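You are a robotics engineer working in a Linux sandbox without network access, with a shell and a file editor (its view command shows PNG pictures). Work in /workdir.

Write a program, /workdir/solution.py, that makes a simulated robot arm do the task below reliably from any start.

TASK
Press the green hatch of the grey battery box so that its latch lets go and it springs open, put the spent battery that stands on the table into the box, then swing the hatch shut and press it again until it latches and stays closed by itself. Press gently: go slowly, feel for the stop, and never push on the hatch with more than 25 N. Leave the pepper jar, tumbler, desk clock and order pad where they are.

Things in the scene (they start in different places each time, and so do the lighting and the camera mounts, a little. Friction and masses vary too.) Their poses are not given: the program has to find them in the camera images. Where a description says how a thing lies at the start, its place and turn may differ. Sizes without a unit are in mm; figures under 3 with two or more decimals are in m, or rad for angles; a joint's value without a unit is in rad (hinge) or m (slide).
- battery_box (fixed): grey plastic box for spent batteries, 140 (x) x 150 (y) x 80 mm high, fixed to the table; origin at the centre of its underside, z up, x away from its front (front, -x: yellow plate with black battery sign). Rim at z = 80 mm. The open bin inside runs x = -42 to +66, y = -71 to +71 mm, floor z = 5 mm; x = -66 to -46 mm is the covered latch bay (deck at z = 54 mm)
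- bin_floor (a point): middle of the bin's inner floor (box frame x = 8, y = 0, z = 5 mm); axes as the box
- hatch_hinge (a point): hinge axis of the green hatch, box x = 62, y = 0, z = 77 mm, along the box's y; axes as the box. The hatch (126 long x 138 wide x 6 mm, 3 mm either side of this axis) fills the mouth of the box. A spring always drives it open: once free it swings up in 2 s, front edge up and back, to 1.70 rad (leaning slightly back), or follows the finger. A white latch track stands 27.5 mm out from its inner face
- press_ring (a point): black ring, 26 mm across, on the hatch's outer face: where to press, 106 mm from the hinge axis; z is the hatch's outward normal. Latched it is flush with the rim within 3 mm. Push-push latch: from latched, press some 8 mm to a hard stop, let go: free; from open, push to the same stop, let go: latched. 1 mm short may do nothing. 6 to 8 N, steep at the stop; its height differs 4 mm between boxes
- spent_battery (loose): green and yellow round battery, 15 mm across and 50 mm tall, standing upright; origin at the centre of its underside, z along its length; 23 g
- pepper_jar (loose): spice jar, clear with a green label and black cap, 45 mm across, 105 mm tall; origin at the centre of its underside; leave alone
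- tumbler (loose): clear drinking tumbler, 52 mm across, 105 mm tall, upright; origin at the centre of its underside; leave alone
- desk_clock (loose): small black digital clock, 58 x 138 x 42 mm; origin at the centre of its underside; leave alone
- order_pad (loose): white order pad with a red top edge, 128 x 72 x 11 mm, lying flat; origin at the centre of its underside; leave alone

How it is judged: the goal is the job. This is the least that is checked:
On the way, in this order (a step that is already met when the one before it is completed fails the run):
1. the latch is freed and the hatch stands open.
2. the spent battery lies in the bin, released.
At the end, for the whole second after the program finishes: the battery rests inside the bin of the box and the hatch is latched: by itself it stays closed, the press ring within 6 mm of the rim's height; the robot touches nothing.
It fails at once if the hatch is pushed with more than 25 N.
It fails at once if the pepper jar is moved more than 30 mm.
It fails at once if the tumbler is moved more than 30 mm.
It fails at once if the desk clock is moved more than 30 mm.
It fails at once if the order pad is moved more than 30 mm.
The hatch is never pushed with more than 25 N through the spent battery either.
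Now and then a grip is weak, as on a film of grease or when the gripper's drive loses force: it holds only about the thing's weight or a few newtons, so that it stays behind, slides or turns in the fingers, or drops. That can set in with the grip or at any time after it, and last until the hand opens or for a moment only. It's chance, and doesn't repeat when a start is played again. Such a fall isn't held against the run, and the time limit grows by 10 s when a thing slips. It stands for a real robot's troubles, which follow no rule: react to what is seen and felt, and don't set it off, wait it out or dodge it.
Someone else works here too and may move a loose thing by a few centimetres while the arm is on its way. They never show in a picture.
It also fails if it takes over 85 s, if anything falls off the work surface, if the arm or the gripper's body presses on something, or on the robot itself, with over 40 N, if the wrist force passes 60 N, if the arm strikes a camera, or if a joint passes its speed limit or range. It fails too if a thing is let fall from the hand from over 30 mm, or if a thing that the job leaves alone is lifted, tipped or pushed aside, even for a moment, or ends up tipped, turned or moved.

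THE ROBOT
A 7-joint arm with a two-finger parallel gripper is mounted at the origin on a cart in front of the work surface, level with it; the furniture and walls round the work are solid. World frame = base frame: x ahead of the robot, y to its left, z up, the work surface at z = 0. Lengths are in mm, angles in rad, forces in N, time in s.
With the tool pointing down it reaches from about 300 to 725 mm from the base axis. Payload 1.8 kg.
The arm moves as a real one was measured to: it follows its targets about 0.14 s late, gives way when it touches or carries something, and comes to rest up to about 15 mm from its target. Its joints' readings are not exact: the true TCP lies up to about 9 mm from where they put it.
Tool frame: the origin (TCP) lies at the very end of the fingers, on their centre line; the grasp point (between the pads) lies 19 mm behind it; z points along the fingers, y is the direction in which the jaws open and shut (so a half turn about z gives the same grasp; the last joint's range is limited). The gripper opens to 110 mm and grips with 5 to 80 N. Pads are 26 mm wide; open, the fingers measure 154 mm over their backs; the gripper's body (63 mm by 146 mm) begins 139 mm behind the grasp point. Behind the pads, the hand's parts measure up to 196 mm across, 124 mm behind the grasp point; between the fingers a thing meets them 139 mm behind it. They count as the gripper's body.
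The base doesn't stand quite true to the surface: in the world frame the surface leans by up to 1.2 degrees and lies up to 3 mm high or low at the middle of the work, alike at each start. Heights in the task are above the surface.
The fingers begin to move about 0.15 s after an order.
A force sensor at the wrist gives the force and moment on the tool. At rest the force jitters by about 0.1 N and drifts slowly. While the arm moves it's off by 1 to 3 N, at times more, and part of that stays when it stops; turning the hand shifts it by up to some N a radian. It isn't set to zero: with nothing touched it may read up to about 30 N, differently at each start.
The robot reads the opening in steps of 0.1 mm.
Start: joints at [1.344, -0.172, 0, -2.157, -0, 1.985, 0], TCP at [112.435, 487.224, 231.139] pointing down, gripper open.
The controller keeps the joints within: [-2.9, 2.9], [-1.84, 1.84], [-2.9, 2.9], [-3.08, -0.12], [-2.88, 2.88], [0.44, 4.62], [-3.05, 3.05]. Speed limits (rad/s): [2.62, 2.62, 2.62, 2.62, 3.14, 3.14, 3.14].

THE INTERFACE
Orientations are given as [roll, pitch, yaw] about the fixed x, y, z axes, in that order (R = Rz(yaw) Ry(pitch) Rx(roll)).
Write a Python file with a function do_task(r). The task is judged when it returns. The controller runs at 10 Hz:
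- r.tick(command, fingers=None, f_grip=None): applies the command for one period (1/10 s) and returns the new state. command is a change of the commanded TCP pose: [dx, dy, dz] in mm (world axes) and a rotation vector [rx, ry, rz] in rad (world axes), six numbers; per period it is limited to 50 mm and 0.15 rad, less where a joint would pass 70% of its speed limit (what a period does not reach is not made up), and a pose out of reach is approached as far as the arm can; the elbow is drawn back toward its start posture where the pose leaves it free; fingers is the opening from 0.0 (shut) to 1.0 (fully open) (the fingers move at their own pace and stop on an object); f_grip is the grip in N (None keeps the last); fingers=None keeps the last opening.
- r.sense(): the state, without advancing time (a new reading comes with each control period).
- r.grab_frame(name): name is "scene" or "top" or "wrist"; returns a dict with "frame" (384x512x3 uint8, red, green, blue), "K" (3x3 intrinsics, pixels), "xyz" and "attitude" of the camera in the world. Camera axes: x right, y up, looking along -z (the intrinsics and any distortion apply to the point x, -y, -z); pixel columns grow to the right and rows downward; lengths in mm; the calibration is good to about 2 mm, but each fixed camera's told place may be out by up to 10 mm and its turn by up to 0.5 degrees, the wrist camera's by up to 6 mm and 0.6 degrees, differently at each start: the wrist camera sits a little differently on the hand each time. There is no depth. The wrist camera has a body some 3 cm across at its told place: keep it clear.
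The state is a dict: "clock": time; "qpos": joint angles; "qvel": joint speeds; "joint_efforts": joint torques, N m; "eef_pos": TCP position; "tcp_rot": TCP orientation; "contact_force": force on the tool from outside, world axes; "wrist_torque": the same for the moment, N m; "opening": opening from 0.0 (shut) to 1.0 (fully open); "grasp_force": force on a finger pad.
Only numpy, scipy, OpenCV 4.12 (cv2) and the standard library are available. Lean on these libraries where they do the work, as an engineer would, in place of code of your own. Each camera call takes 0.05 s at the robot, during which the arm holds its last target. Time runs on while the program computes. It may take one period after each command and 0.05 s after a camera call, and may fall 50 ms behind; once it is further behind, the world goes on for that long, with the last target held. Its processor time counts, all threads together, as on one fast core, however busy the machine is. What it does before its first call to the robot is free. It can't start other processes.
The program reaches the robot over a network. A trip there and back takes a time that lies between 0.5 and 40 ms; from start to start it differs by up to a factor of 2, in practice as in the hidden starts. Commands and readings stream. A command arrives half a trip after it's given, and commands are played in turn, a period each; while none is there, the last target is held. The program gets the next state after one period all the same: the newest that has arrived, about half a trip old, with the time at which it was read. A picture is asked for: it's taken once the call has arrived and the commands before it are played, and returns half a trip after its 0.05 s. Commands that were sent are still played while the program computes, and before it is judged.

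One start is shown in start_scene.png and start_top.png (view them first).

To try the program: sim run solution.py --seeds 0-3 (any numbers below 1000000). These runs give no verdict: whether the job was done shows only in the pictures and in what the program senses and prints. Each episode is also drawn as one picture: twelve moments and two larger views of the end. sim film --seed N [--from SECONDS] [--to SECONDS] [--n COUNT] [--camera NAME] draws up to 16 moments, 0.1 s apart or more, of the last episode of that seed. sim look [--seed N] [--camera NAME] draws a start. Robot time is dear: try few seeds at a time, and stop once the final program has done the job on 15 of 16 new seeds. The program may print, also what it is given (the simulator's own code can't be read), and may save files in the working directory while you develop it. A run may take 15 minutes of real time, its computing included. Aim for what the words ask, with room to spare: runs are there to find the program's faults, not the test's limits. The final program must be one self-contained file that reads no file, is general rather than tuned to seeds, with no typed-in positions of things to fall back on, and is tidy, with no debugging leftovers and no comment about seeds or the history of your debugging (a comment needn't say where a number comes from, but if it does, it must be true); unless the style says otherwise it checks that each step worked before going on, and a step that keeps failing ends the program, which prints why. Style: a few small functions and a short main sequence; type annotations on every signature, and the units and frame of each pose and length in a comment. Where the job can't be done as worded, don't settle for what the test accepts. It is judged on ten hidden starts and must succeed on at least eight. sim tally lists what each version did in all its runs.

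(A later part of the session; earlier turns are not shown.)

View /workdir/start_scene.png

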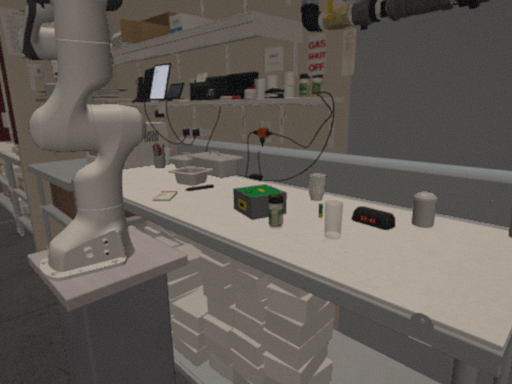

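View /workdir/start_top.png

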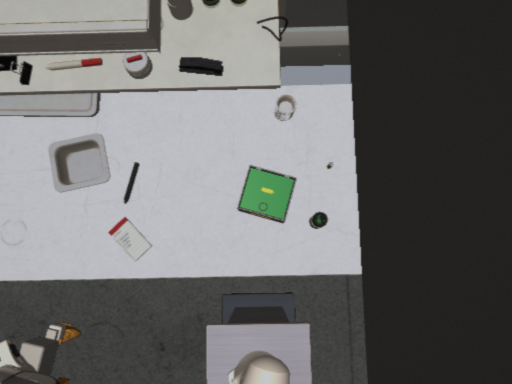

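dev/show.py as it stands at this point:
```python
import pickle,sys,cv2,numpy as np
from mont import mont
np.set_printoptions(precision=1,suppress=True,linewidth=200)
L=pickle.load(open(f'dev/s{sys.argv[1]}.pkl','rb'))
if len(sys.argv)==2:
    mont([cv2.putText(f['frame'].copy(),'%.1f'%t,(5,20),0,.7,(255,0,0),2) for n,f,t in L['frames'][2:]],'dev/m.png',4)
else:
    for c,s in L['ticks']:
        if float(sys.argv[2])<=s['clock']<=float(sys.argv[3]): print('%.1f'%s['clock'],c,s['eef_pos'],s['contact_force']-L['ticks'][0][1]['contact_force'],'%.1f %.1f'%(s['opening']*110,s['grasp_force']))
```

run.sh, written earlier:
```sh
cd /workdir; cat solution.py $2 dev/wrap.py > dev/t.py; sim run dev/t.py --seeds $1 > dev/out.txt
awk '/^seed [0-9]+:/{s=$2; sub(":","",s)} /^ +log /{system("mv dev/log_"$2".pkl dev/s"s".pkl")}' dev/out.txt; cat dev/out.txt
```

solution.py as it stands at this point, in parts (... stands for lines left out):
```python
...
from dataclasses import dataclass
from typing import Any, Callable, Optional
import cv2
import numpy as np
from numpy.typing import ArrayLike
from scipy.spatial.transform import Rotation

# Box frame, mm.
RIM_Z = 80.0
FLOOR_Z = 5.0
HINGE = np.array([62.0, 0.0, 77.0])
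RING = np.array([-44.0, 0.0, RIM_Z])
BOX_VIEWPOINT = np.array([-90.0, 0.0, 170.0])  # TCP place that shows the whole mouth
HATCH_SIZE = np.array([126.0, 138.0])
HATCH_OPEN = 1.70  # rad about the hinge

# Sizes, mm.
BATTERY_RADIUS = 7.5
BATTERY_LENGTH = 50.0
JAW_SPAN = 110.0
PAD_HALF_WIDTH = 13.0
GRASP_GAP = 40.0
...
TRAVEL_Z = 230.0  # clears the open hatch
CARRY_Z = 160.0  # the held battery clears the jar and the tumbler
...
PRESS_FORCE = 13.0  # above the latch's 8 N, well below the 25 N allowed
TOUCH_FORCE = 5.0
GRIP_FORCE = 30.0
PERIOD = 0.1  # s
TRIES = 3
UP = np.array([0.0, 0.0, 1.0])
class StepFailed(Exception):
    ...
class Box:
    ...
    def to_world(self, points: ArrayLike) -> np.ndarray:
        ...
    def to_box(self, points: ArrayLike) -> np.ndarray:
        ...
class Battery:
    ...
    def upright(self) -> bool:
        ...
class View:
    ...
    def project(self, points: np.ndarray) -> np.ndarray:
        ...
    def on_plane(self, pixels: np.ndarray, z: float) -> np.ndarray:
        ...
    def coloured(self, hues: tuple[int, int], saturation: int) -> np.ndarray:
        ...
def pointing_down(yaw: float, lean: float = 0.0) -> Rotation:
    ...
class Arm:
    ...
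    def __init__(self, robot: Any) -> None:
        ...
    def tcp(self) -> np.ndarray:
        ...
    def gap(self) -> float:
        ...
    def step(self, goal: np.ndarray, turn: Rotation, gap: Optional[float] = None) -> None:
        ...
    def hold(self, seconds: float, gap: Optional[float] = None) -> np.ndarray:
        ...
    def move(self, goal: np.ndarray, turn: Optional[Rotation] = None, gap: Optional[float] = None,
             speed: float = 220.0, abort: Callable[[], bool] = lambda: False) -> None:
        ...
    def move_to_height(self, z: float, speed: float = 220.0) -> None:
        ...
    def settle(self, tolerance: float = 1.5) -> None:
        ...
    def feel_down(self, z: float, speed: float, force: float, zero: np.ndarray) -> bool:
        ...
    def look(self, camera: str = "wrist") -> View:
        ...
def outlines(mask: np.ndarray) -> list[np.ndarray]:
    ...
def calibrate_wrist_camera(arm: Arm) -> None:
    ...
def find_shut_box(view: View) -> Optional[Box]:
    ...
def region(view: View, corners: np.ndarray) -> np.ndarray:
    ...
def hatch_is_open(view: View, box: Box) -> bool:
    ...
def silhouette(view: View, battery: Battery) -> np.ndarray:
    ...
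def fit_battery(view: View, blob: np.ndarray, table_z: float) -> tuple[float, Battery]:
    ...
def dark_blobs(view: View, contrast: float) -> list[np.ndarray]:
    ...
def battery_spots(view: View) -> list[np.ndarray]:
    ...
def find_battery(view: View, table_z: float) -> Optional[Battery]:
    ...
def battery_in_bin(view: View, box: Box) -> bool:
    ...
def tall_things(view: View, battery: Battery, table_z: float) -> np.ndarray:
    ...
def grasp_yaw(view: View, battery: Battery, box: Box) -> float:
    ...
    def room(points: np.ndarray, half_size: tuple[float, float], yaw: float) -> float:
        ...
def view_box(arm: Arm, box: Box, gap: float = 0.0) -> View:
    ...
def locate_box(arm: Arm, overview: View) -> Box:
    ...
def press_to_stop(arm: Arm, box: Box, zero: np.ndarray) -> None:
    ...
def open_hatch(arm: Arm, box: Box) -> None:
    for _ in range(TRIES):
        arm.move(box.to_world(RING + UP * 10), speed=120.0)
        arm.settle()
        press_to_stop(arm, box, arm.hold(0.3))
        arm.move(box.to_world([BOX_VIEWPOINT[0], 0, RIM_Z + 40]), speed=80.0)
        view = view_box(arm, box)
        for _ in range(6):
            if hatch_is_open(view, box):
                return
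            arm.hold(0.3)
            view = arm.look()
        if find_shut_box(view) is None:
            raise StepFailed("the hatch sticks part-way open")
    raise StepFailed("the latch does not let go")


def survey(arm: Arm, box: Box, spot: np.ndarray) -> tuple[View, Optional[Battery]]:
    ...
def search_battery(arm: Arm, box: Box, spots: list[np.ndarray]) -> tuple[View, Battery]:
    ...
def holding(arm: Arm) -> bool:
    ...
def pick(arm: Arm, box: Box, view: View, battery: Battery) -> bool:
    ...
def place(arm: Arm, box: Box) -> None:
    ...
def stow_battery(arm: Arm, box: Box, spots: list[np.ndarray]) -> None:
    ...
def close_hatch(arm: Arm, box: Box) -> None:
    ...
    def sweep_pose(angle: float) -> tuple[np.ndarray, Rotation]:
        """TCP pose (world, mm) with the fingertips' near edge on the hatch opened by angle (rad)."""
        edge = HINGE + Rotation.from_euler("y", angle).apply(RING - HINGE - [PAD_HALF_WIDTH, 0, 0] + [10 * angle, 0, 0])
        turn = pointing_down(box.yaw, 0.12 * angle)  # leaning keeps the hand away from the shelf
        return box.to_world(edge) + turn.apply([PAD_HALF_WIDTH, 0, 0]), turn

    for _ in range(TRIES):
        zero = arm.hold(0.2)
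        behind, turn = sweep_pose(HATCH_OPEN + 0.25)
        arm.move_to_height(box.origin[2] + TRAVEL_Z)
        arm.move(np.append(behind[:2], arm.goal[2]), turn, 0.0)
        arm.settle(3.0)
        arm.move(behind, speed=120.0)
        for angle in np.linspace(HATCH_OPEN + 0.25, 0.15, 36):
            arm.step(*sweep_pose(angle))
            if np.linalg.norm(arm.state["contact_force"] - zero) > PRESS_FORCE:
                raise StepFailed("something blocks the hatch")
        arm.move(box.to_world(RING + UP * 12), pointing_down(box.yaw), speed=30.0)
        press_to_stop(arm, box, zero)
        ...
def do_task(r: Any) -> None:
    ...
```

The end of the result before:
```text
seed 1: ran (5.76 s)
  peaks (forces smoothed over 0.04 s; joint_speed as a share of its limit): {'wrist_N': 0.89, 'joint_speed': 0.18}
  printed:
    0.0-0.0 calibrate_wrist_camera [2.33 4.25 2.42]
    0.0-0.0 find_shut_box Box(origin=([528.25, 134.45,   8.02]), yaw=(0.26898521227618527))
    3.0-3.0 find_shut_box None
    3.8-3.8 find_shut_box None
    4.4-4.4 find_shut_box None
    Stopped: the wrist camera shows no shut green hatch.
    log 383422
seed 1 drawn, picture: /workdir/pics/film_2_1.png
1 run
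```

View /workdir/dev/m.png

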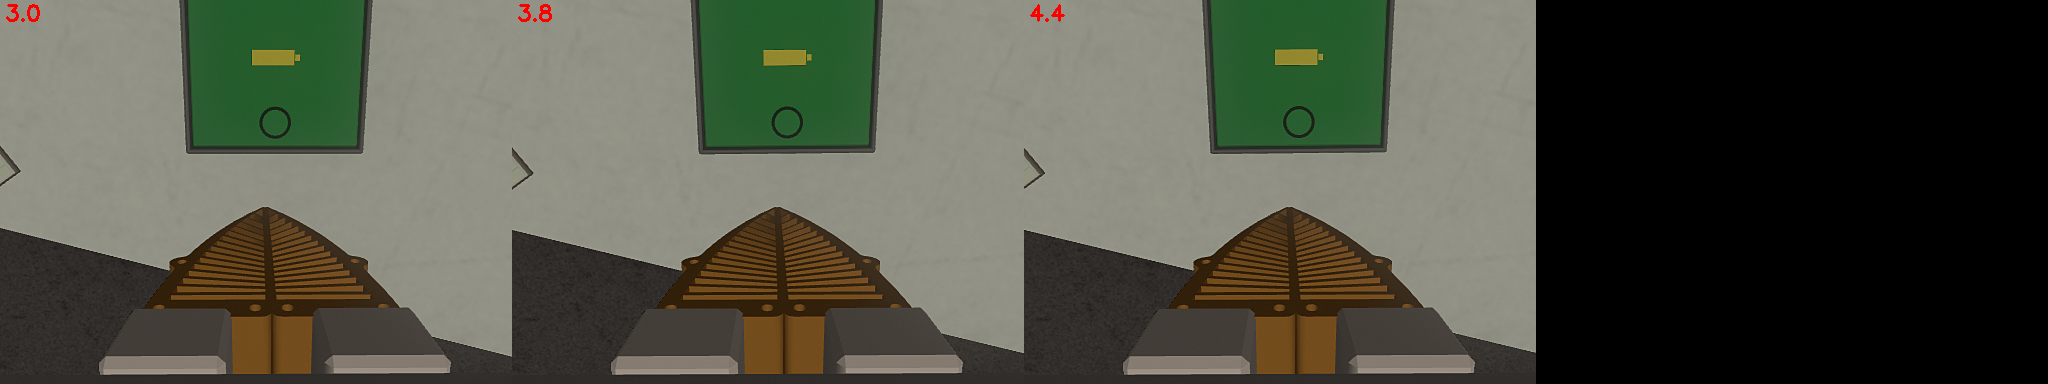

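```bash
cd /workdir; python3 - <<'E'
s=open('solution.py').read()
s=s.replace("np.array([-90.0, 0.0, 170.0])  # TCP place that shows the whole mouth","np.array([-60.0, 0.0, 190.0])  # TCP place that shows the whole mouth\nBOX_FRONT = np.array([-90.0, 0.0, 120.0])  # TCP place just outside the hatch's swing")
s=s.replace("[BOX_VIEWPOINT[0], 0, RIM_Z + 40]","BOX_FRONT")
open('solution.py','w').write(s)
E
bash dev/run.sh 1; python3 dev/show.py 1; python3 dev/show.py 1 4 12
```

View /workdir/dev/m.png

```text
seed 1: ran (53.53 s)
  peaks (forces smoothed over 0.04 s; joint_speed as a share of its limit): {'wrist_N': 13.7, 'joint_speed': 0.19}
  printed:
    0.0-0.0 calibrate_wrist_camera [2.33 4.25 2.42]
    0.0-0.0 find_shut_box Box(origin=([528.25, 134.45,   8.02]), yaw=(0.26898521227618527))
    3.1-3.1 find_shut_box Box(origin=([540.64, 127.15,  -2.23]), yaw=(0.27230008217452056))
    5.5-10.8 press_to_stop (None, 'Fmax', (14.3), 'deepest', ([-43.08,  -0.14,  76.13]))
    12.8-12.8 hatch_is_open True
    12.8-12.8 battery_spots [([ 541.17, -176.87,   25.  ]), ([412.04, 476.9 ,   7.5 ]), ([120.12, 630.99,   7.5 ]), ([379.67, 445.34,  25.  ]), ([592.63, 409.91,   7.5 ]), ([ 615
    15.3-15.3 find_battery Battery(centre=([ 556.64, -190.62,   22.77]), axis=([0., 0., 1.]))
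    15.3-15.3 grasp_yaw 0.26179938779914935
    17.3-17.3 find_battery Battery(centre=([ 554.32, -190.26,   22.77]), axis=([0., 0., 1.]))
    19.1-19.1 find_battery Battery(centre=([ 554.14, -190.65,   22.77]), axis=([0., 0., 1.]))
    15.3-22.8 pick True
    22.8-34.4 place None
    35.4-35.4 battery_in_bin True
    42.9-49.4 press_to_stop (None, 'Fmax', (13.7), 'deepest', ([-45.45,   0.44,  74.42]))
    52.2-52.2 find_shut_box Box(origin=([540.74, 126.8 ,  -1.15]), yaw=(0.2721410082336588))
    Done: the battery is in the box and the hatch is latched.
    log 383422
seed 1 drawn, picture: /workdir/pics/film_3_1.png
1 run
4.1 [494.  115.9 103.7] [488.6 114.9 120.5] [0.1 0.6 0.1] 0.5 0.0
4.2 [496.3 115.6  95.3] [491.4 114.3 108.9] [-0.1  0.   0.4] 0.5 0.0
4.3 [497.7 115.4  89.8] [493.8 113.7  99.2] [-0.3 -1.  -0.1] 0.5 0.0
4.4 [498.3 115.3  87.8] [495.3 113.2  91.8] [ 0.4 -0.2  0.7] 0.5 0.0
4.5 [498.3 115.3  87.8] [495.9 112.7  87.5] [-0.6 -0.2 -0.1] 0.5 0.0
4.6 [498.3 115.3  87.8] [495.9 112.6  86.1] [-0.5 -0.  -0.2] 0.5 0.0
4.7 [499.1 116.3  88.3] [496.  112.8  86.2] [-0.4 -0.3  0.2] 0.5 0.0
4.8 [499.9 117.2  88.9] [496.1 113.2  86.2] [-0.3 -0.3  0.2] 0.5 0.0
4.9 [500.6 117.9  89.5] [496.  113.9  86.1] [-0.5  0.1  0.4] 0.5 0.0
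5.0 [501.4 118.4  90.1] [495.9 114.6  86.2] [-1.  -0.4  0.2] 0.5 0.0
5.1 [502.2 118.7  90.6] [496.3 115.2  86.6] [-0.9 -0.   0.3] 0.5 0.0
5.2 [502.9 118.7  91. ] [497.2 115.7  87.3] [-0.6 -0.4  0.2] 0.5 0.0
5.3 [502.9 118.7  91. ] [498.2 115.9  88. ] [-0.7  0.4 -0.2] 0.5 0.0
5.4 [502.9 118.7  91. ] [498.7 115.9  88.4] [-0.6 -0.1  0.2] 0.5 0.0
5.5 [502.9 118.7  91. ] [498.8 115.9  88.5] [-0.6 -0.1  0.1] 0.5 0.0
5.6 [502.8 118.6  90. ] [498.8 115.9  88.5] [-0.4 -0.1  0.2] 0.5 0.0
5.7 [502.7 118.5  89. ] [498.8 115.9  88.4] [-0.8 -0.   0.3] 0.5 0.0
5.8 [502.6 118.3  88. ] [498.8 115.9  88.4] [-0.8  0.1  0.1] 0.5 0.0
5.9 [502.5 118.2  87. ] [498.8 115.9  88.4] [-0.6 -0.1  0.1] 0.5 0.0
6.0 [502.4 118.1  86. ] [498.7 115.8  88.1] [-0.8 -0.   0.1] 0.5 0.0
6.1 [502.3 118.   85. ] [498.4 115.6  87.4] [-0.6 -0.3  0.4] 0.5 0.0
6.2 [502.3 117.9  84. ] [498.4 115.6  86.5] [-0.3  0.  -0. ] 0.5 0.0
6.3 [502.2 117.9  83. ] [498.6 115.5  85.5] [-0.7  0.3  0.3] 0.5 0.0
6.4 [502.2 117.9  82. ] [498.8 115.5  84.5] [-0.7  0.2 -0.1] 0.5 0.0
6.5 [502.1 117.8  81. ] [498.9 115.5  83.5] [-0.8  0.   0.1] 0.5 0.0
6.6 [501.9 117.8  80. ] [499.1 115.5  82.6] [-0.7 -0.1  1.8] 0.5 0.9
6.7 [501.8 117.8  79. ] [499.1 115.5  82.4] [-1.2 -0.2  2.4] 0.5 1.2
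6.8 [501.6 117.7  78. ] [499.1 115.5  82.4] [-1.2 -0.1  2.8] 0.5 1.2
6.9 [501.4 117.7  77. ] [499.1 115.5  82.4] [-1.2  0.1  2.7] 0.5 1.2
7.0 [501.2 117.6  76. ] [499.1 115.5  82.4] [-1.5 -0.1  3.1] 0.5 1.4
7.1 [501.1 117.6  75. ] [499.2 115.5  82.3] [-1.6 -0.3  3.5] 0.5 1.7
7.2 [500.9 117.6  74. ] [499.2 115.5  82.2] [-1.7 -0.4  3.9] 0.5 2.0
7.3 [500.7 117.5  73. ] [499.2 115.5  82.1] [-2.  -0.6  4.7] 0.5 2.2
7.4 [500.5 117.5  72. ] [499.2 115.5  82. ] [-2.4 -0.7  5.6] 0.5 2.5
7.5 [500.3 117.4  71. ] [499.2 115.5  81.9] [-2.2 -0.8  6.3] 0.5 2.9
7.6 [500.2 117.4  70. ] [499.2 115.5  81.7] [-2.4 -0.8  6.2] 0.5 3.0
7.7 [500.  117.4  69. ] [499.1 115.5  81.3] [-2.7 -0.9  6.6] 0.5 3.0
7.8 [499.8 117.3  68. ] [499.1 115.5  80.8] [-2.2 -1.3  6.8] 0.5 3.1
7.9 [499.6 117.3  67. ] [499.1 115.5  80. ] [-2.3 -0.8  6.4] 0.5 3.1
8.0 [499.5 117.3  66. ] [499.1 115.5  79.2] [-2.  -0.7  6.6] 0.5 3.2
8.1 [499.3 117.2  65. ] [499.1 115.4  78.3] [-2.6 -0.3  6.9] 0.5 3.2
8.2 [499.1 117.2  64. ] [499.1 115.4  77.4] [-1.8 -0.7  6.6] 0.5 3.3
8.3 [499.  117.2  63. ] [499.1 115.4  76.8] [-2.4 -0.9  7.3] 0.5 3.6
8.4 [498.8 117.2  62. ] [499.1 115.4  76.3] [-2.3 -1.   7.3] 0.5 3.6
8.5 [498.6 117.1  61. ] [499.1 115.4  75.7] [-2.4 -0.9  7.5] 0.5 3.6
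8.6 [498.5 117.1  60. ] [499.1 115.4  75. ] [-2.4 -0.9  7.2] 0.5 3.5
8.7 [498.3 117.1  59. ] [499.2 115.4  74.1] [-3.3 -1.1 10.2] 0.5 5.3
8.8 [498.1 117.1  58. ] [499.2 115.4  74.1] [-3.2 -1.  10.7] 0.5 5.1
8.9 [497.9 117.1  57. ] [499.2 115.4  74.1] [-3.4 -1.2 10.5] 0.5 5.2
9.0 [497.7 117.   56. ] [499.2 115.4  74.1] [-3.6 -1.1 11.1] 0.5 5.5
9.1 [497.6 117.   55. ] [499.2 115.4  74. ] [-3.8 -1.3 12. ] 0.5 6.0
9.2 [497.4 117.   54. ] [499.2 115.4  73.9] [-3.9 -1.3 13. ] 0.5 6.4
9.3 [497.4 117.   54. ] [499.2 115.4  73.9] [-4.1 -1.3 13.6] 0.5 6.6
9.4 [497.4 117.   54. ] [499.2 115.4  73.9] [-4.1 -1.5 13.4] 0.5 6.7
9.5 [497.4 117.   54.6] [499.2 115.4  73.9] [-4.  -1.5 13.2] 0.5 6.7
9.6 [497.4 117.   56.4] [499.2 115.4  73.9] [-3.9 -1.4 13.6] 0.5 6.7
9.7 [497.4 117.   59. ] [499.2 115.4  73.9] [-4.4 -1.5 13.7] 0.5 6.7
9.8 [497.4 117.   62.4] [499.2 115.4  73.9] [-4.2 -1.4 13.6] 0.5 6.7
9.9 [497.4 117.   66.3] [499.3 115.5  74.1] [-4.2 -1.4 11.7] 0.5 5.7
10.0 [497.4 117.   70.6] [499.3 115.5  74.2] [-4.  -1.4  9.8] 0.5 4.8
10.1 [497.4 117.   75. ] [499.2 115.5  74.5] [-2.8 -1.1  7. ] 0.5 3.4
10.2 [497.4 117.   79.5] [499.2 115.5  75. ] [-2.3 -1.2  6.2] 0.5 3.0
10.3 [497.4 117.   83.8] [499.1 115.5  76.8] [-1.7 -1.1  5.8] 0.5 2.8
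10.4 [497.4 117.   87.7] [499.1 115.5  80. ] [-1.5 -1.1  5.2] 0.5 2.5
10.5 [497.4 117.   91.1] [499.2 115.5  83.8] [-1.6 -0.9  4.9] 0.5 2.3
10.6 [497.4 117.   93.7] [499.5 115.7  87.5] [-1.7 -1.4  3.9] 0.5 2.2
10.7 [497.4 117.   95.4] [499.8 115.8  90.7] [-1.7 -1.   4.6] 0.5 2.1
10.8 [497.4 117.   96. ] [500.1 115.9  92.8] [-1.8 -0.6  4.2] 0.5 2.1
10.9 [496.1 116.6  96.7] [500.2 116.   94.1] [-1.2 -0.5  4.9] 0.5 2.2
11.0 [492.8 115.7  98.6] [500.3 116.   95.1] [-0.7 -0.3  5. ] 0.5 2.3
11.1 [487.8 114.3 101.4] [500.4 116.   96.7] [-0.7 -0.4  4.3] 0.5 2.1
11.2 [481.8 112.6 104.8] [500.6 116.1  99.6] [ 1.2 -0.2  3. ] 0.5 2.0
11.3 [475.2 110.8 108.5] [500.7 116.2 103.6] [3.  0.8 3.4] 0.5 1.8
11.4 [468.7 109.  112.2] [499.  116.  107.8] [3.3 1.2 3.2] 0.5 1.8
11.5 [462.6 107.3 115.6] [494.2 115.  111.8] [2.2 0.3 3. ] 0.5 1.5
11.6 [457.7 105.9 118.4] [486.  113.1 115. ] [1.1 0.  3.2] 0.5 1.5
11.7 [454.3 105.  120.3] [478.9 111.5 118.1] [ 0.7 -0.4  3.1] 0.5 1.5
11.8 [453.1 104.6 121. ] [473.  110.1 120.6] [ 0.8 -0.4  1.6] 0.5 0.0
11.9 [454.7 105.1 124.9] [465.1 108.2 119.7] [-1.8 -0.   0.8] 0.5 0.0
12.0 [458.8 106.2 134.9] [461.3 107.4 119.3] [-0.1 -0.2  0.1] 0.5 0.0
```

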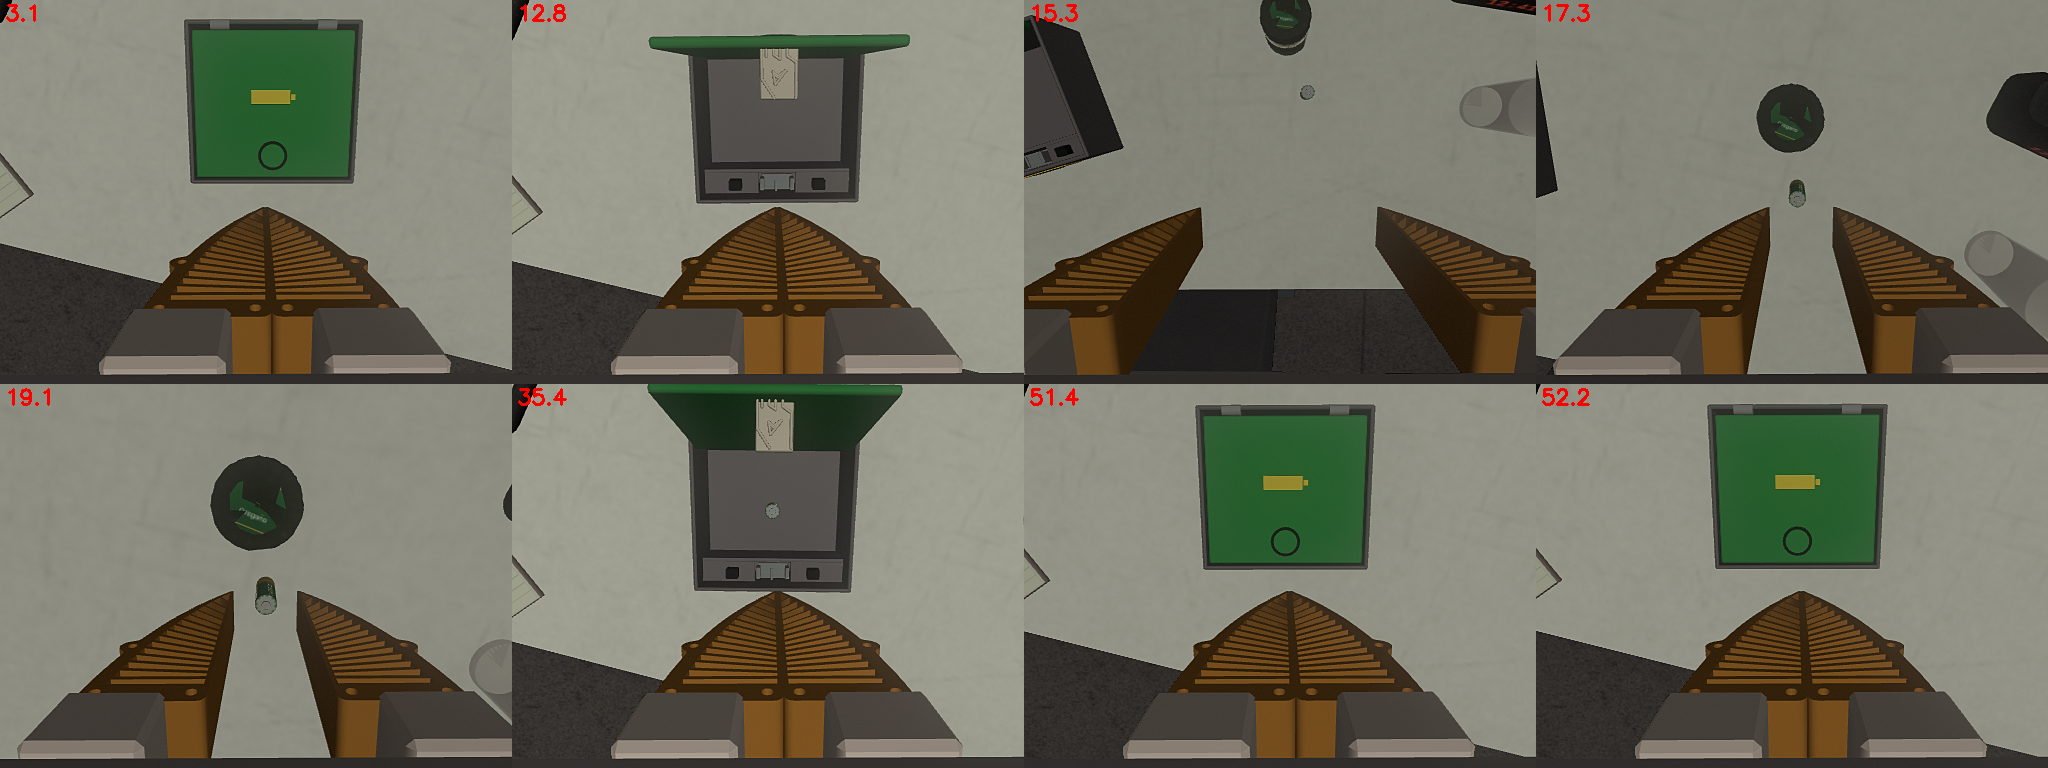

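```bash
cd /workdir; python3 dev/show.py 1 19 49.5 | awk 'NR%2'
```

View /workdir/pics/film_3_1.png

```text
19.0 [ 549.6 -187.6   71.8] [ 556.1 -190.2   62.6] [-0.5 -0.2 -0.1] 40.0 0.0
19.3 [ 549.  -187.7   71.9] [ 554.3 -189.7   65.9] [-0.3 -0.4  0.1] 40.0 0.0
19.5 [ 548.9 -187.9   67.8] [ 553.3 -189.2   65.4] [-0.5 -0.4  0.2] 40.0 0.0
19.7 [ 548.8 -188.    66.9] [ 551.8 -188.6   63. ] [-1.1 -0.2  0.1] 40.0 0.0
19.9 [ 549.8 -188.8   65.9] [ 551.5 -188.4   62.4] [-0.5 -0.1  0.1] 40.0 0.0
20.1 [ 551.6 -190.3   64.1] [ 551.8 -188.8   62.4] [-1.  -0.3  0.4] 40.0 0.0
20.3 [ 553.2 -191.4   62.2] [ 552.  -189.6   62.5] [-0.4  0.2 -0. ] 40.0 0.0
20.5 [ 554.6 -192.    60.3] [ 552.4 -190.    62.6] [-0.5 -0.2 -0.1] 40.0 0.0
20.7 [ 555.7 -192.5   58.5] [ 552.9 -190.    61.3] [-0.7 -0.2  0.2] 40.0 0.0
20.9 [ 556.2 -192.7   57.9] [ 553.1 -190.    59.1] [-0.7 -0.6  0.1] 40.0 0.0
21.1 [ 556.4 -192.8   53.9] [ 553.2 -190.    58.2] [-0.7 -0.1  0.5] 40.0 0.0
21.3 [ 556.6 -193.    45.9] [ 554.4 -190.4   54.1] [-0.3  0.3 -0.1] 40.0 0.0
21.5 [ 556.5 -193.1   37.9] [ 555.2 -190.9   45.3] [-0.5 -0.4  0.2] 40.0 0.0
21.7 [ 556.  -192.9   29.9] [ 555.6 -191.2   36.4] [-0.5 -0.1  0.6] 40.0 0.0
21.9 [ 555.4 -192.7   21.9] [ 555.4 -191.2   28.4] [-0.8 -0.8  0.8] 40.0 0.0
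22.1 [ 555.  -192.5   13.9] [ 554.8 -190.9   20.7] [ 0.5 -0.2  0.2] 40.0 0.0
22.3 [ 555.  -192.5   13.9] [ 554.2 -190.7   14.5] [ 0.2 -0.1 -0.1] 30.9 0.0
22.5 [ 555.  -192.5   13.9] [ 554.4 -190.7   13.9] [-0.9  0.   1.1] 11.9 30.0
22.7 [ 555.  -192.5   13.9] [ 554.4 -190.7   13.9] [-0.5 -0.1  0.5] 12.7 8.0
22.9 [ 555.  -192.5   17.2] [ 554.4 -190.7   13.9] [-0.6 -0.1  0.7] 12.7 8.0
23.1 [ 555.  -192.5   39.8] [ 555.2 -190.9   15.4] [-0.5  0.2 -1.3] 12.7 8.0
23.3 [ 555.1 -192.6   75.2] [ 557.  -190.9   35.2] [-0.9  0.5 -1.8] 12.7 8.0
23.5 [ 555.1 -192.6  113.2] [ 558.8 -190.9   75.8] [ 0.1 -1.  -0.3] 12.7 8.0
23.7 [ 555.2 -192.6  143.5] [ 558.8 -190.4  117.1] [-1.9 -0.6  1.4] 12.7 8.0
23.9 [ 555.2 -192.6  155.9] [ 558.3 -189.9  144.1] [-0.9  0.3  0.5] 12.7 8.0
24.1 [ 556.9 -181.5  155.9] [ 558.7 -188.1  150.8] [-0.8 -0.4 -0.8] 12.7 8.0
24.3 [ 561.2 -153.4  155.9] [ 562.  -174.8  150.5] [ 0.3 -1.5  0.5] 12.7 8.0
24.5 [ 567.  -115.9  155.9] [ 570.1 -144.3  150.3] [ 0.4 -1.2  0.2] 12.7 8.0
24.7 [573.  -76.4 155.9] [ 578.2 -101.3  149.3] [-0.7  0.9 -1. ] 12.7 8.0
24.9 [578.2 -42.6 155.9] [583.7 -59.6 149.2] [-0.9  0.6 -0.3] 12.7 8.0
25.1 [581.4 -22.1 155.9] [586.  -28.7 149.3] [-0.   0.2  0.3] 12.7 8.0
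25.3 [581.  -16.4 155.9] [586.6 -14.3 149.3] [-0.2  0.2  0.1] 12.7 8.0
25.5 [575.5   3.4 155.9] [586.5  -8.4 149.3] [-0.6 -1.6  0. ] 12.7 8.0
25.7 [566.6  35.1 155.9] [582.2  13.6 148.4] [ 0.3 -1.5 -0.8] 12.7 8.0
25.9 [556.6  70.9 155.9] [571.9  51.  148.7] [ 0.3  0.6 -0.2] 12.7 8.0
26.1 [547.8 102.7 155.9] [559.6  88.4 149.8] [ 1.9 -0.1  0.8] 12.7 8.0
26.3 [542.3 122.4 155.9] [549.6 116.8 150.3] [ 0.2 -0.3 -0.5] 12.7 8.0
26.5 [541.5 125.3 152.5] [544.9 130.3 150. ] [-0.8  1.1 -0.5] 12.7 8.0
26.7 [541.5 125.3 130. ] [545.8 130.7 143.1] [-0.6  0.3  0.5] 12.7 8.0
26.9 [541.5 125.3  97.6] [544.3 128.  121.3] [-1.2 -0.1  0.7] 12.7 8.0
27.1 [541.5 125.3  68.5] [541.4 127.2  89.1] [-1.3  0.8  0.3] 12.7 8.0
27.3 [541.5 125.3  55.9] [539.3 126.9  61.2] [-1.  -0.2 -0.7] 12.7 8.0
27.5 [541.5 125.3  55.9] [538.8 126.7  52. ] [-0.8 -0.1 -0.9] 12.7 8.0
27.7 [542.6 125.6  59.9] [539.4 126.7  52.1] [-0.6 -0.2 -0. ] 12.7 8.0
27.9 [543.5 125.9  63.9] [540.1 126.8  52.6] [-1.1 -0.  -0.6] 12.7 8.0
28.1 [543.3 126.1  67.1] [543.1 127.3  55.1] [-0.3 -0.2 -0.2] 12.7 8.0
28.3 [541.2 125.9  68.5] [544.5 127.5  57.7] [-0.6 -0.4 -0.2] 12.7 8.0
28.5 [538.5 125.7  68.2] [544.5 127.5  59.5] [-0.3 -0.2 -0.1] 12.7 8.0
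28.7 [538.5 125.7  68.2] [544.4 127.6  59.8] [-0.7 -0.3 -0.5] 12.7 8.0
28.9 [537.  125.5  64.2] [544.3 127.3  59.7] [-0.3 -0.3 -0.1] 12.7 8.0
29.1 [535.7 125.5  60.2] [541.8 126.7  57.7] [-0.1 -0.  -0.6] 12.7 8.0
29.3 [535.7 125.8  56.2] [538.1 126.   54.9] [-0.7 -0.3 -0.5] 12.7 8.0
29.5 [536.8 126.3  52.2] [536.9 125.8  53. ] [-0.6  0.  -0.3] 12.7 8.0
29.7 [538.4 126.8  48.2] [536.7 125.8  51.7] [-0.1  0.   0. ] 12.7 8.0
29.9 [539.9 127.4  44.2] [537.4 126.   48.6] [-0.3  0.2  0.7] 12.7 8.0
30.1 [541.2 127.8  40.2] [537.9 126.3  43.9] [-0.4  0.1  0.2] 12.7 8.0
30.3 [542.2 128.1  36.2] [538.3 126.5  39.3] [-0.3 -0.1 -0.1] 12.7 8.0
30.5 [543.1 128.3  32.2] [538.8 126.6  35.3] [-0.  -0.2 -0.2] 12.7 8.0
30.7 [543.8 128.5  28.2] [539.2 126.7  31.4] [-0.7  0.3  0. ] 12.7 8.0
30.9 [544.4 128.7  24.2] [539.5 126.8  27.3] [-0.9 -0.6  0. ] 12.7 8.0
31.1 [544.8 128.8  20.2] [539.8 126.9  23.3] [-0.5 -0.  -0. ] 12.7 8.0
31.3 [545.1 128.9  16.2] [540.1 127.   19.3] [-0.2  0.1  0.1] 12.7 8.0
31.5 [545.3 129.   12.2] [540.4 127.   15.4] [-0.8  0.1  0.8] 12.7 8.0
31.7 [545.2 129.    8.2] [541.4 127.3  12.8] [-0.5 -0.2  0.5] 12.7 8.0
31.9 [544.9 128.9   4.2] [541.6 127.4   9.7] [-0.6 -0.1  1.4] 12.7 8.0
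32.1 [544.5 128.8   0.2] [541.8 127.5   5.7] [-0.8 -0.   2.4] 12.8 8.7
32.3 [543.8 128.7  -3.8] [543.3 127.7   5.3] [-1.1 -0.1  4. ] 13.0 8.2
32.5 [543.3 128.5  -2.4] [544.5 127.9   5.2] [-1.   0.1  5.2] 13.2 7.9
32.7 [543.3 128.5  12.7] [545.  128.    5.5] [-0.8 -0.1  2.9] 13.0 7.6
32.9 [543.3 128.5  16.1] [545.4 127.9   6.7] [-0.4  0.1  0.2] 12.7 7.9
33.1 [543.3 128.5  16.1] [545.1 127.8   6.9] [-0.7  0.1  0.3] 37.8 0.0
33.3 [543.3 128.5  16.1] [545.1 127.8   7. ] [-0.5 -0.2  0.1] 40.0 0.0
33.5 [543.3 128.5  20.4] [545.1 127.7   7.2] [-0.5  0.  -0. ] 40.0 0.0
33.7 [543.3 128.5  49. ] [544.8 127.4  15.4] [-0.5  0.9 -0.8] 40.0 0.0
33.9 [543.3 128.5  92.2] [546.7 127.3  47.5] [-0.3  0.4 -0.3] 40.0 0.0
34.1 [543.3 128.5 135.4] [548.1 127.1  96.3] [-0.1 -1.5 -0. ] 40.0 0.0
34.3 [543.3 128.5 163.9] [547.3 126.6 140.6] [-1.8 -0.1  1.1] 40.0 0.0
34.5 [540.1 127.6 169.9] [546.4 126.2 163.4] [-0.7 -0.4  1. ] 40.0 0.0
34.7 [520.6 122.2 180. ] [539.4 124.2 166.1] [-0.8 -0.5 -0.4] 5.1 0.0
34.9 [497.  115.6 192.3] [523.4 119.6 175. ] [ 0.1 -1.1 -1.6] 0.5 0.0
35.1 [485.5 112.4 198.2] [503.9 114.1 189.5] [-0.3 -0.6  0.3] 0.5 0.0
35.3 [485.5 112.4 198.2] [494.6 111.7 196.3] [-0.9 -0.2  0.3] 0.5 0.0
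35.5 [485.5 112.4 198.2] [491.9 111.  194.5] [-0.3 -0.4  0.2] 0.5 0.0
35.7 [485.5 112.4 202.4] [491.7 110.9 194.2] [-0.6  0.   0.3] 0.5 0.0
35.9 [485.5 112.4 224.1] [490.1 110.5 198.2] [-1.1  0.1 -0.1] 0.5 0.0
36.1 [485.5 112.4 238.2] [488.9 110.2 218.5] [-1.7 -0.8  0. ] 0.5 0.0
36.3 [500.1 116.5 238.2] [492.3 111.  232.9] [ 0.4 -0.2 -0.2] 0.5 0.0
36.5 [536.  126.5 238.2] [505.2 114.6 237.1] [-1.3 -0.8 -0.2] 0.5 0.0
36.7 [580.8 139.  238.2] [540.5 124.1 239.2] [-0.3 -0.2  0.2] 0.5 0.0
36.9 [622.7 150.7 238.2] [585.  136.  237.5] [-2.3 -0.4 -0.1] 0.5 0.0
37.1 [649.4 158.2 238.2] [623.7 146.5 234.6] [-0.6 -0.3 -1.4] 0.5 0.0
37.3 [653.4 159.3 238.2] [644.5 152.4 232.3] [-0.2  0.8 -0.2] 0.5 0.0
37.5 [654.5 160.9 236.7] [648.4 153.6 232.7] [-0.7 -0.3  0.3] 0.5 0.0
37.7 [656.  163.6 233.1] [648.4 155.6 232.7] [-0.4  0.2 -0.1] 0.5 0.0
37.9 [657.5 164.7 230.1] [649.1 158.2 229.4] [-0.8 -0.   0.3] 0.5 0.0
38.1 [657.5 164.7 221. ] [650.8 159.2 225.1] [-1.6 -0.1  0.7] 0.5 0.0
38.3 [657.5 164.7 200.8] [654.8 160.3 216. ] [-1.5 -0.3  1.4] 0.5 0.0
38.5 [657.5 164.7 180.6] [657.6 161.  195.1] [0.3 0.3 0. ] 0.5 0.0
38.7 [657.5 164.7 171.5] [657.4 161.1 174.3] [-1. -0. -0.] 0.5 0.0
38.9 [653.1 163.5 173.8] [657.  161.  167.8] [-0.8 -0.1  0. ] 0.5 0.0
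39.1 [643.9 160.9 177.7] [656.8 161.  168.2] [-0.7  0.   0.1] 0.5 0.0
39.3 [634.3 158.2 180.7] [651.8 159.7 170.9] [-1.1  0.7 -0.5] 0.5 0.0
39.5 [624.2 155.4 182.6] [642.7 157.4 174.9] [-0.6 -0.3  0.1] 0.5 0.0
39.7 [614.  152.6 183.5] [633.1 154.7 177.2] [ 0.6  1.  -0.8] 0.5 0.6
39.9 [603.6 149.7 183.2] [625.4 152.5 177.5] [ 1.3 -0.3 -0.1] 0.5 0.8
40.1 [593.1 146.8 181.8] [616.4 150.  177.6] [0.1 1.1 0. ] 0.5 1.0
40.3 [582.7 143.9 179.2] [607.  147.3 176.9] [1.9 0.6 0.9] 0.5 1.1
40.5 [572.6 141.  175.5] [597.8 144.8 175.6] [2.1 0.8 0.4] 0.5 1.4
40.7 [562.7 138.3 170.7] [589.4 142.4 173.4] [2.4 0.5 1.4] 0.5 1.6
40.9 [553.3 135.6 164.7] [580.8 140.  170.3] [2.4 1.1 3.5] 0.5 1.8
41.1 [544.4 133.2 157.8] [571.7 137.4 166. ] [2.8 0.8 4.7] 0.5 2.0
41.3 [536.2 130.9 149.8] [562.3 134.8 160.4] [1.9 0.6 5.2] 0.5 2.3
41.5 [528.7 128.8 140.9] [552.9 132.1 153.4] [ 2.4 -0.7  6.4] 0.5 2.5
41.7 [522.1 126.9 131.2] [543.9 129.5 144.9] [0.8 0.5 5.9] 0.5 2.7
41.9 [516.4 125.3 120.7] [536.  127.3 135.9] [1.  0.1 7. ] 0.5 2.9
42.1 [511.8 124.  109.6] [529.6 125.5 127.2] [ 1.9 -0.6  5.5] 0.5 2.9
42.3 [508.2 123.   97.9] [524.8 124.1 119.2] [ 3.7 -0.2  6.3] 0.5 3.0
42.5 [507.4 122.8  96.4] [521.6 123.2 111.9] [ 3.2 -0.2  5. ] 0.5 2.9
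42.7 [505.9 122.4  93.6] [520.3 122.8 108.5] [ 3.  -0.1  5.6] 0.5 2.8
42.9 [505.1 122.2  92.1] [519.3 122.5 106.2] [ 3.  -0.1  4.8] 0.5 2.8
43.1 [496.7 119.3  90.1] [518.5 122.2 104.6] [3.3 0.5 4.9] 0.5 2.8
43.3 [488.7 116.6  88.1] [517.1 121.7 100.7] [4.4 0.9 5.1] 0.5 3.0
43.5 [481.4 114.1  86.1] [515.4 121.1  96.2] [5.8 1.5 5.1] 0.5 3.0
43.7 [474.8 111.9  84.1] [511.2 120.   93.7] [6.1 1.5 5.7] 0.5 2.9
43.9 [470.3 110.2  82.1] [504. 118.  92.] [5.3 1.  5.2] 0.5 2.8
44.1 [468.7 109.3  80.1] [498.1 116.3  90. ] [4.8 1.6 5. ] 0.5 2.7
44.3 [469.  109.1  78.1] [496.1 115.6  88.1] [5.  1.7 4.9] 0.5 2.7
44.5 [469.9 108.9  76.1] [496.1 115.6  87.4] [5.  1.9 5.3] 0.5 2.7
44.7 [470.8 108.8  74.1] [496.1 115.6  86.8] [4.8 1.9 4.9] 0.5 2.7
44.9 [471.6 108.7  72.1] [496.1 115.5  86.2] [4.9 1.9 5. ] 0.5 2.7
45.1 [472.5 108.7  70.1] [496.1 115.5  85.6] [4.7 2.2 5.3] 0.5 2.7
45.3 [473.4 108.6  68.1] [496.1 115.5  85. ] [4.8 2.1 5.3] 0.5 2.7
45.5 [474.3 108.5  66.1] [496.1 115.4  84.4] [4.5 2.1 5.3] 0.5 2.8
45.7 [475.1 108.5  64.1] [496.1 115.4  83.2] [4.3 1.9 5.8] 0.5 2.9
45.9 [476.  108.5  62.1] [496.1 115.4  81.2] [3.9 2.3 6.1] 0.5 2.9
46.1 [476.8 108.4  60.1] [496.1 115.3  78.9] [4.1 2.3 5.9] 0.5 2.9
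46.3 [477.7 108.5  58.1] [496.1 115.3  76.7] [3.2 2.3 6. ] 0.5 2.9
46.5 [478.5 108.5  56.1] [496.2 115.3  75.2] [2.9 2.2 7.3] 0.5 3.3
46.7 [479.4 108.5  54.1] [496.3 115.3  73.6] [3.1 1.9 6.3] 0.5 3.1
46.9 [480.1 108.5  52.1] [496.4 115.3  72.9] [2.4 1.9 9.7] 0.5 4.5
47.1 [480.8 108.5  50.1] [496.5 115.3  72.8] [ 1.8  2.1 10.2] 0.5 4.8
47.3 [481.5 108.5  48.1] [496.6 115.3  72.6] [ 1.3  1.9 11.6] 0.5 5.5
47.5 [482.2 108.5  46.1] [496.7 115.3  72.4] [ 0.7  1.8 12.9] 0.5 6.2
47.7 [482.5 108.5  45.1] [496.7 115.4  72.2] [ 0.4  1.6 13.8] 0.5 6.7
47.9 [482.5 108.5  45.7] [496.7 115.4  72.2] [ 0.2  1.5 13.7] 0.5 6.7
48.1 [482.5 108.5  49.7] [496.7 115.4  72.2] [ 0.1  1.6 13.8] 0.5 6.7
48.3 [482.5 108.5  56.7] [496.9 115.4  72.3] [-0.2  1.4 13.2] 0.5 6.4
48.5 [482.5 108.5  65.5] [496.9 115.4  73. ] [0.7 1.9 9.4] 0.5 4.4
48.7 [482.5 108.5  74.8] [496.7 115.3  74.3] [1.4 1.7 5.4] 0.5 2.7
48.9 [482.5 108.5  83.5] [496.7 115.3  79.3] [2.  2.2 4.8] 0.5 2.3
49.1 [482.5 108.5  90.5] [491.1 112.9  82.8] [ 0.4 -0.6  0.5] 0.5 0.3
49.3 [482.5 108.5  94.6] [486.4 110.4  83.5] [-0.3 -0.4  0. ] 0.5 0.0
```

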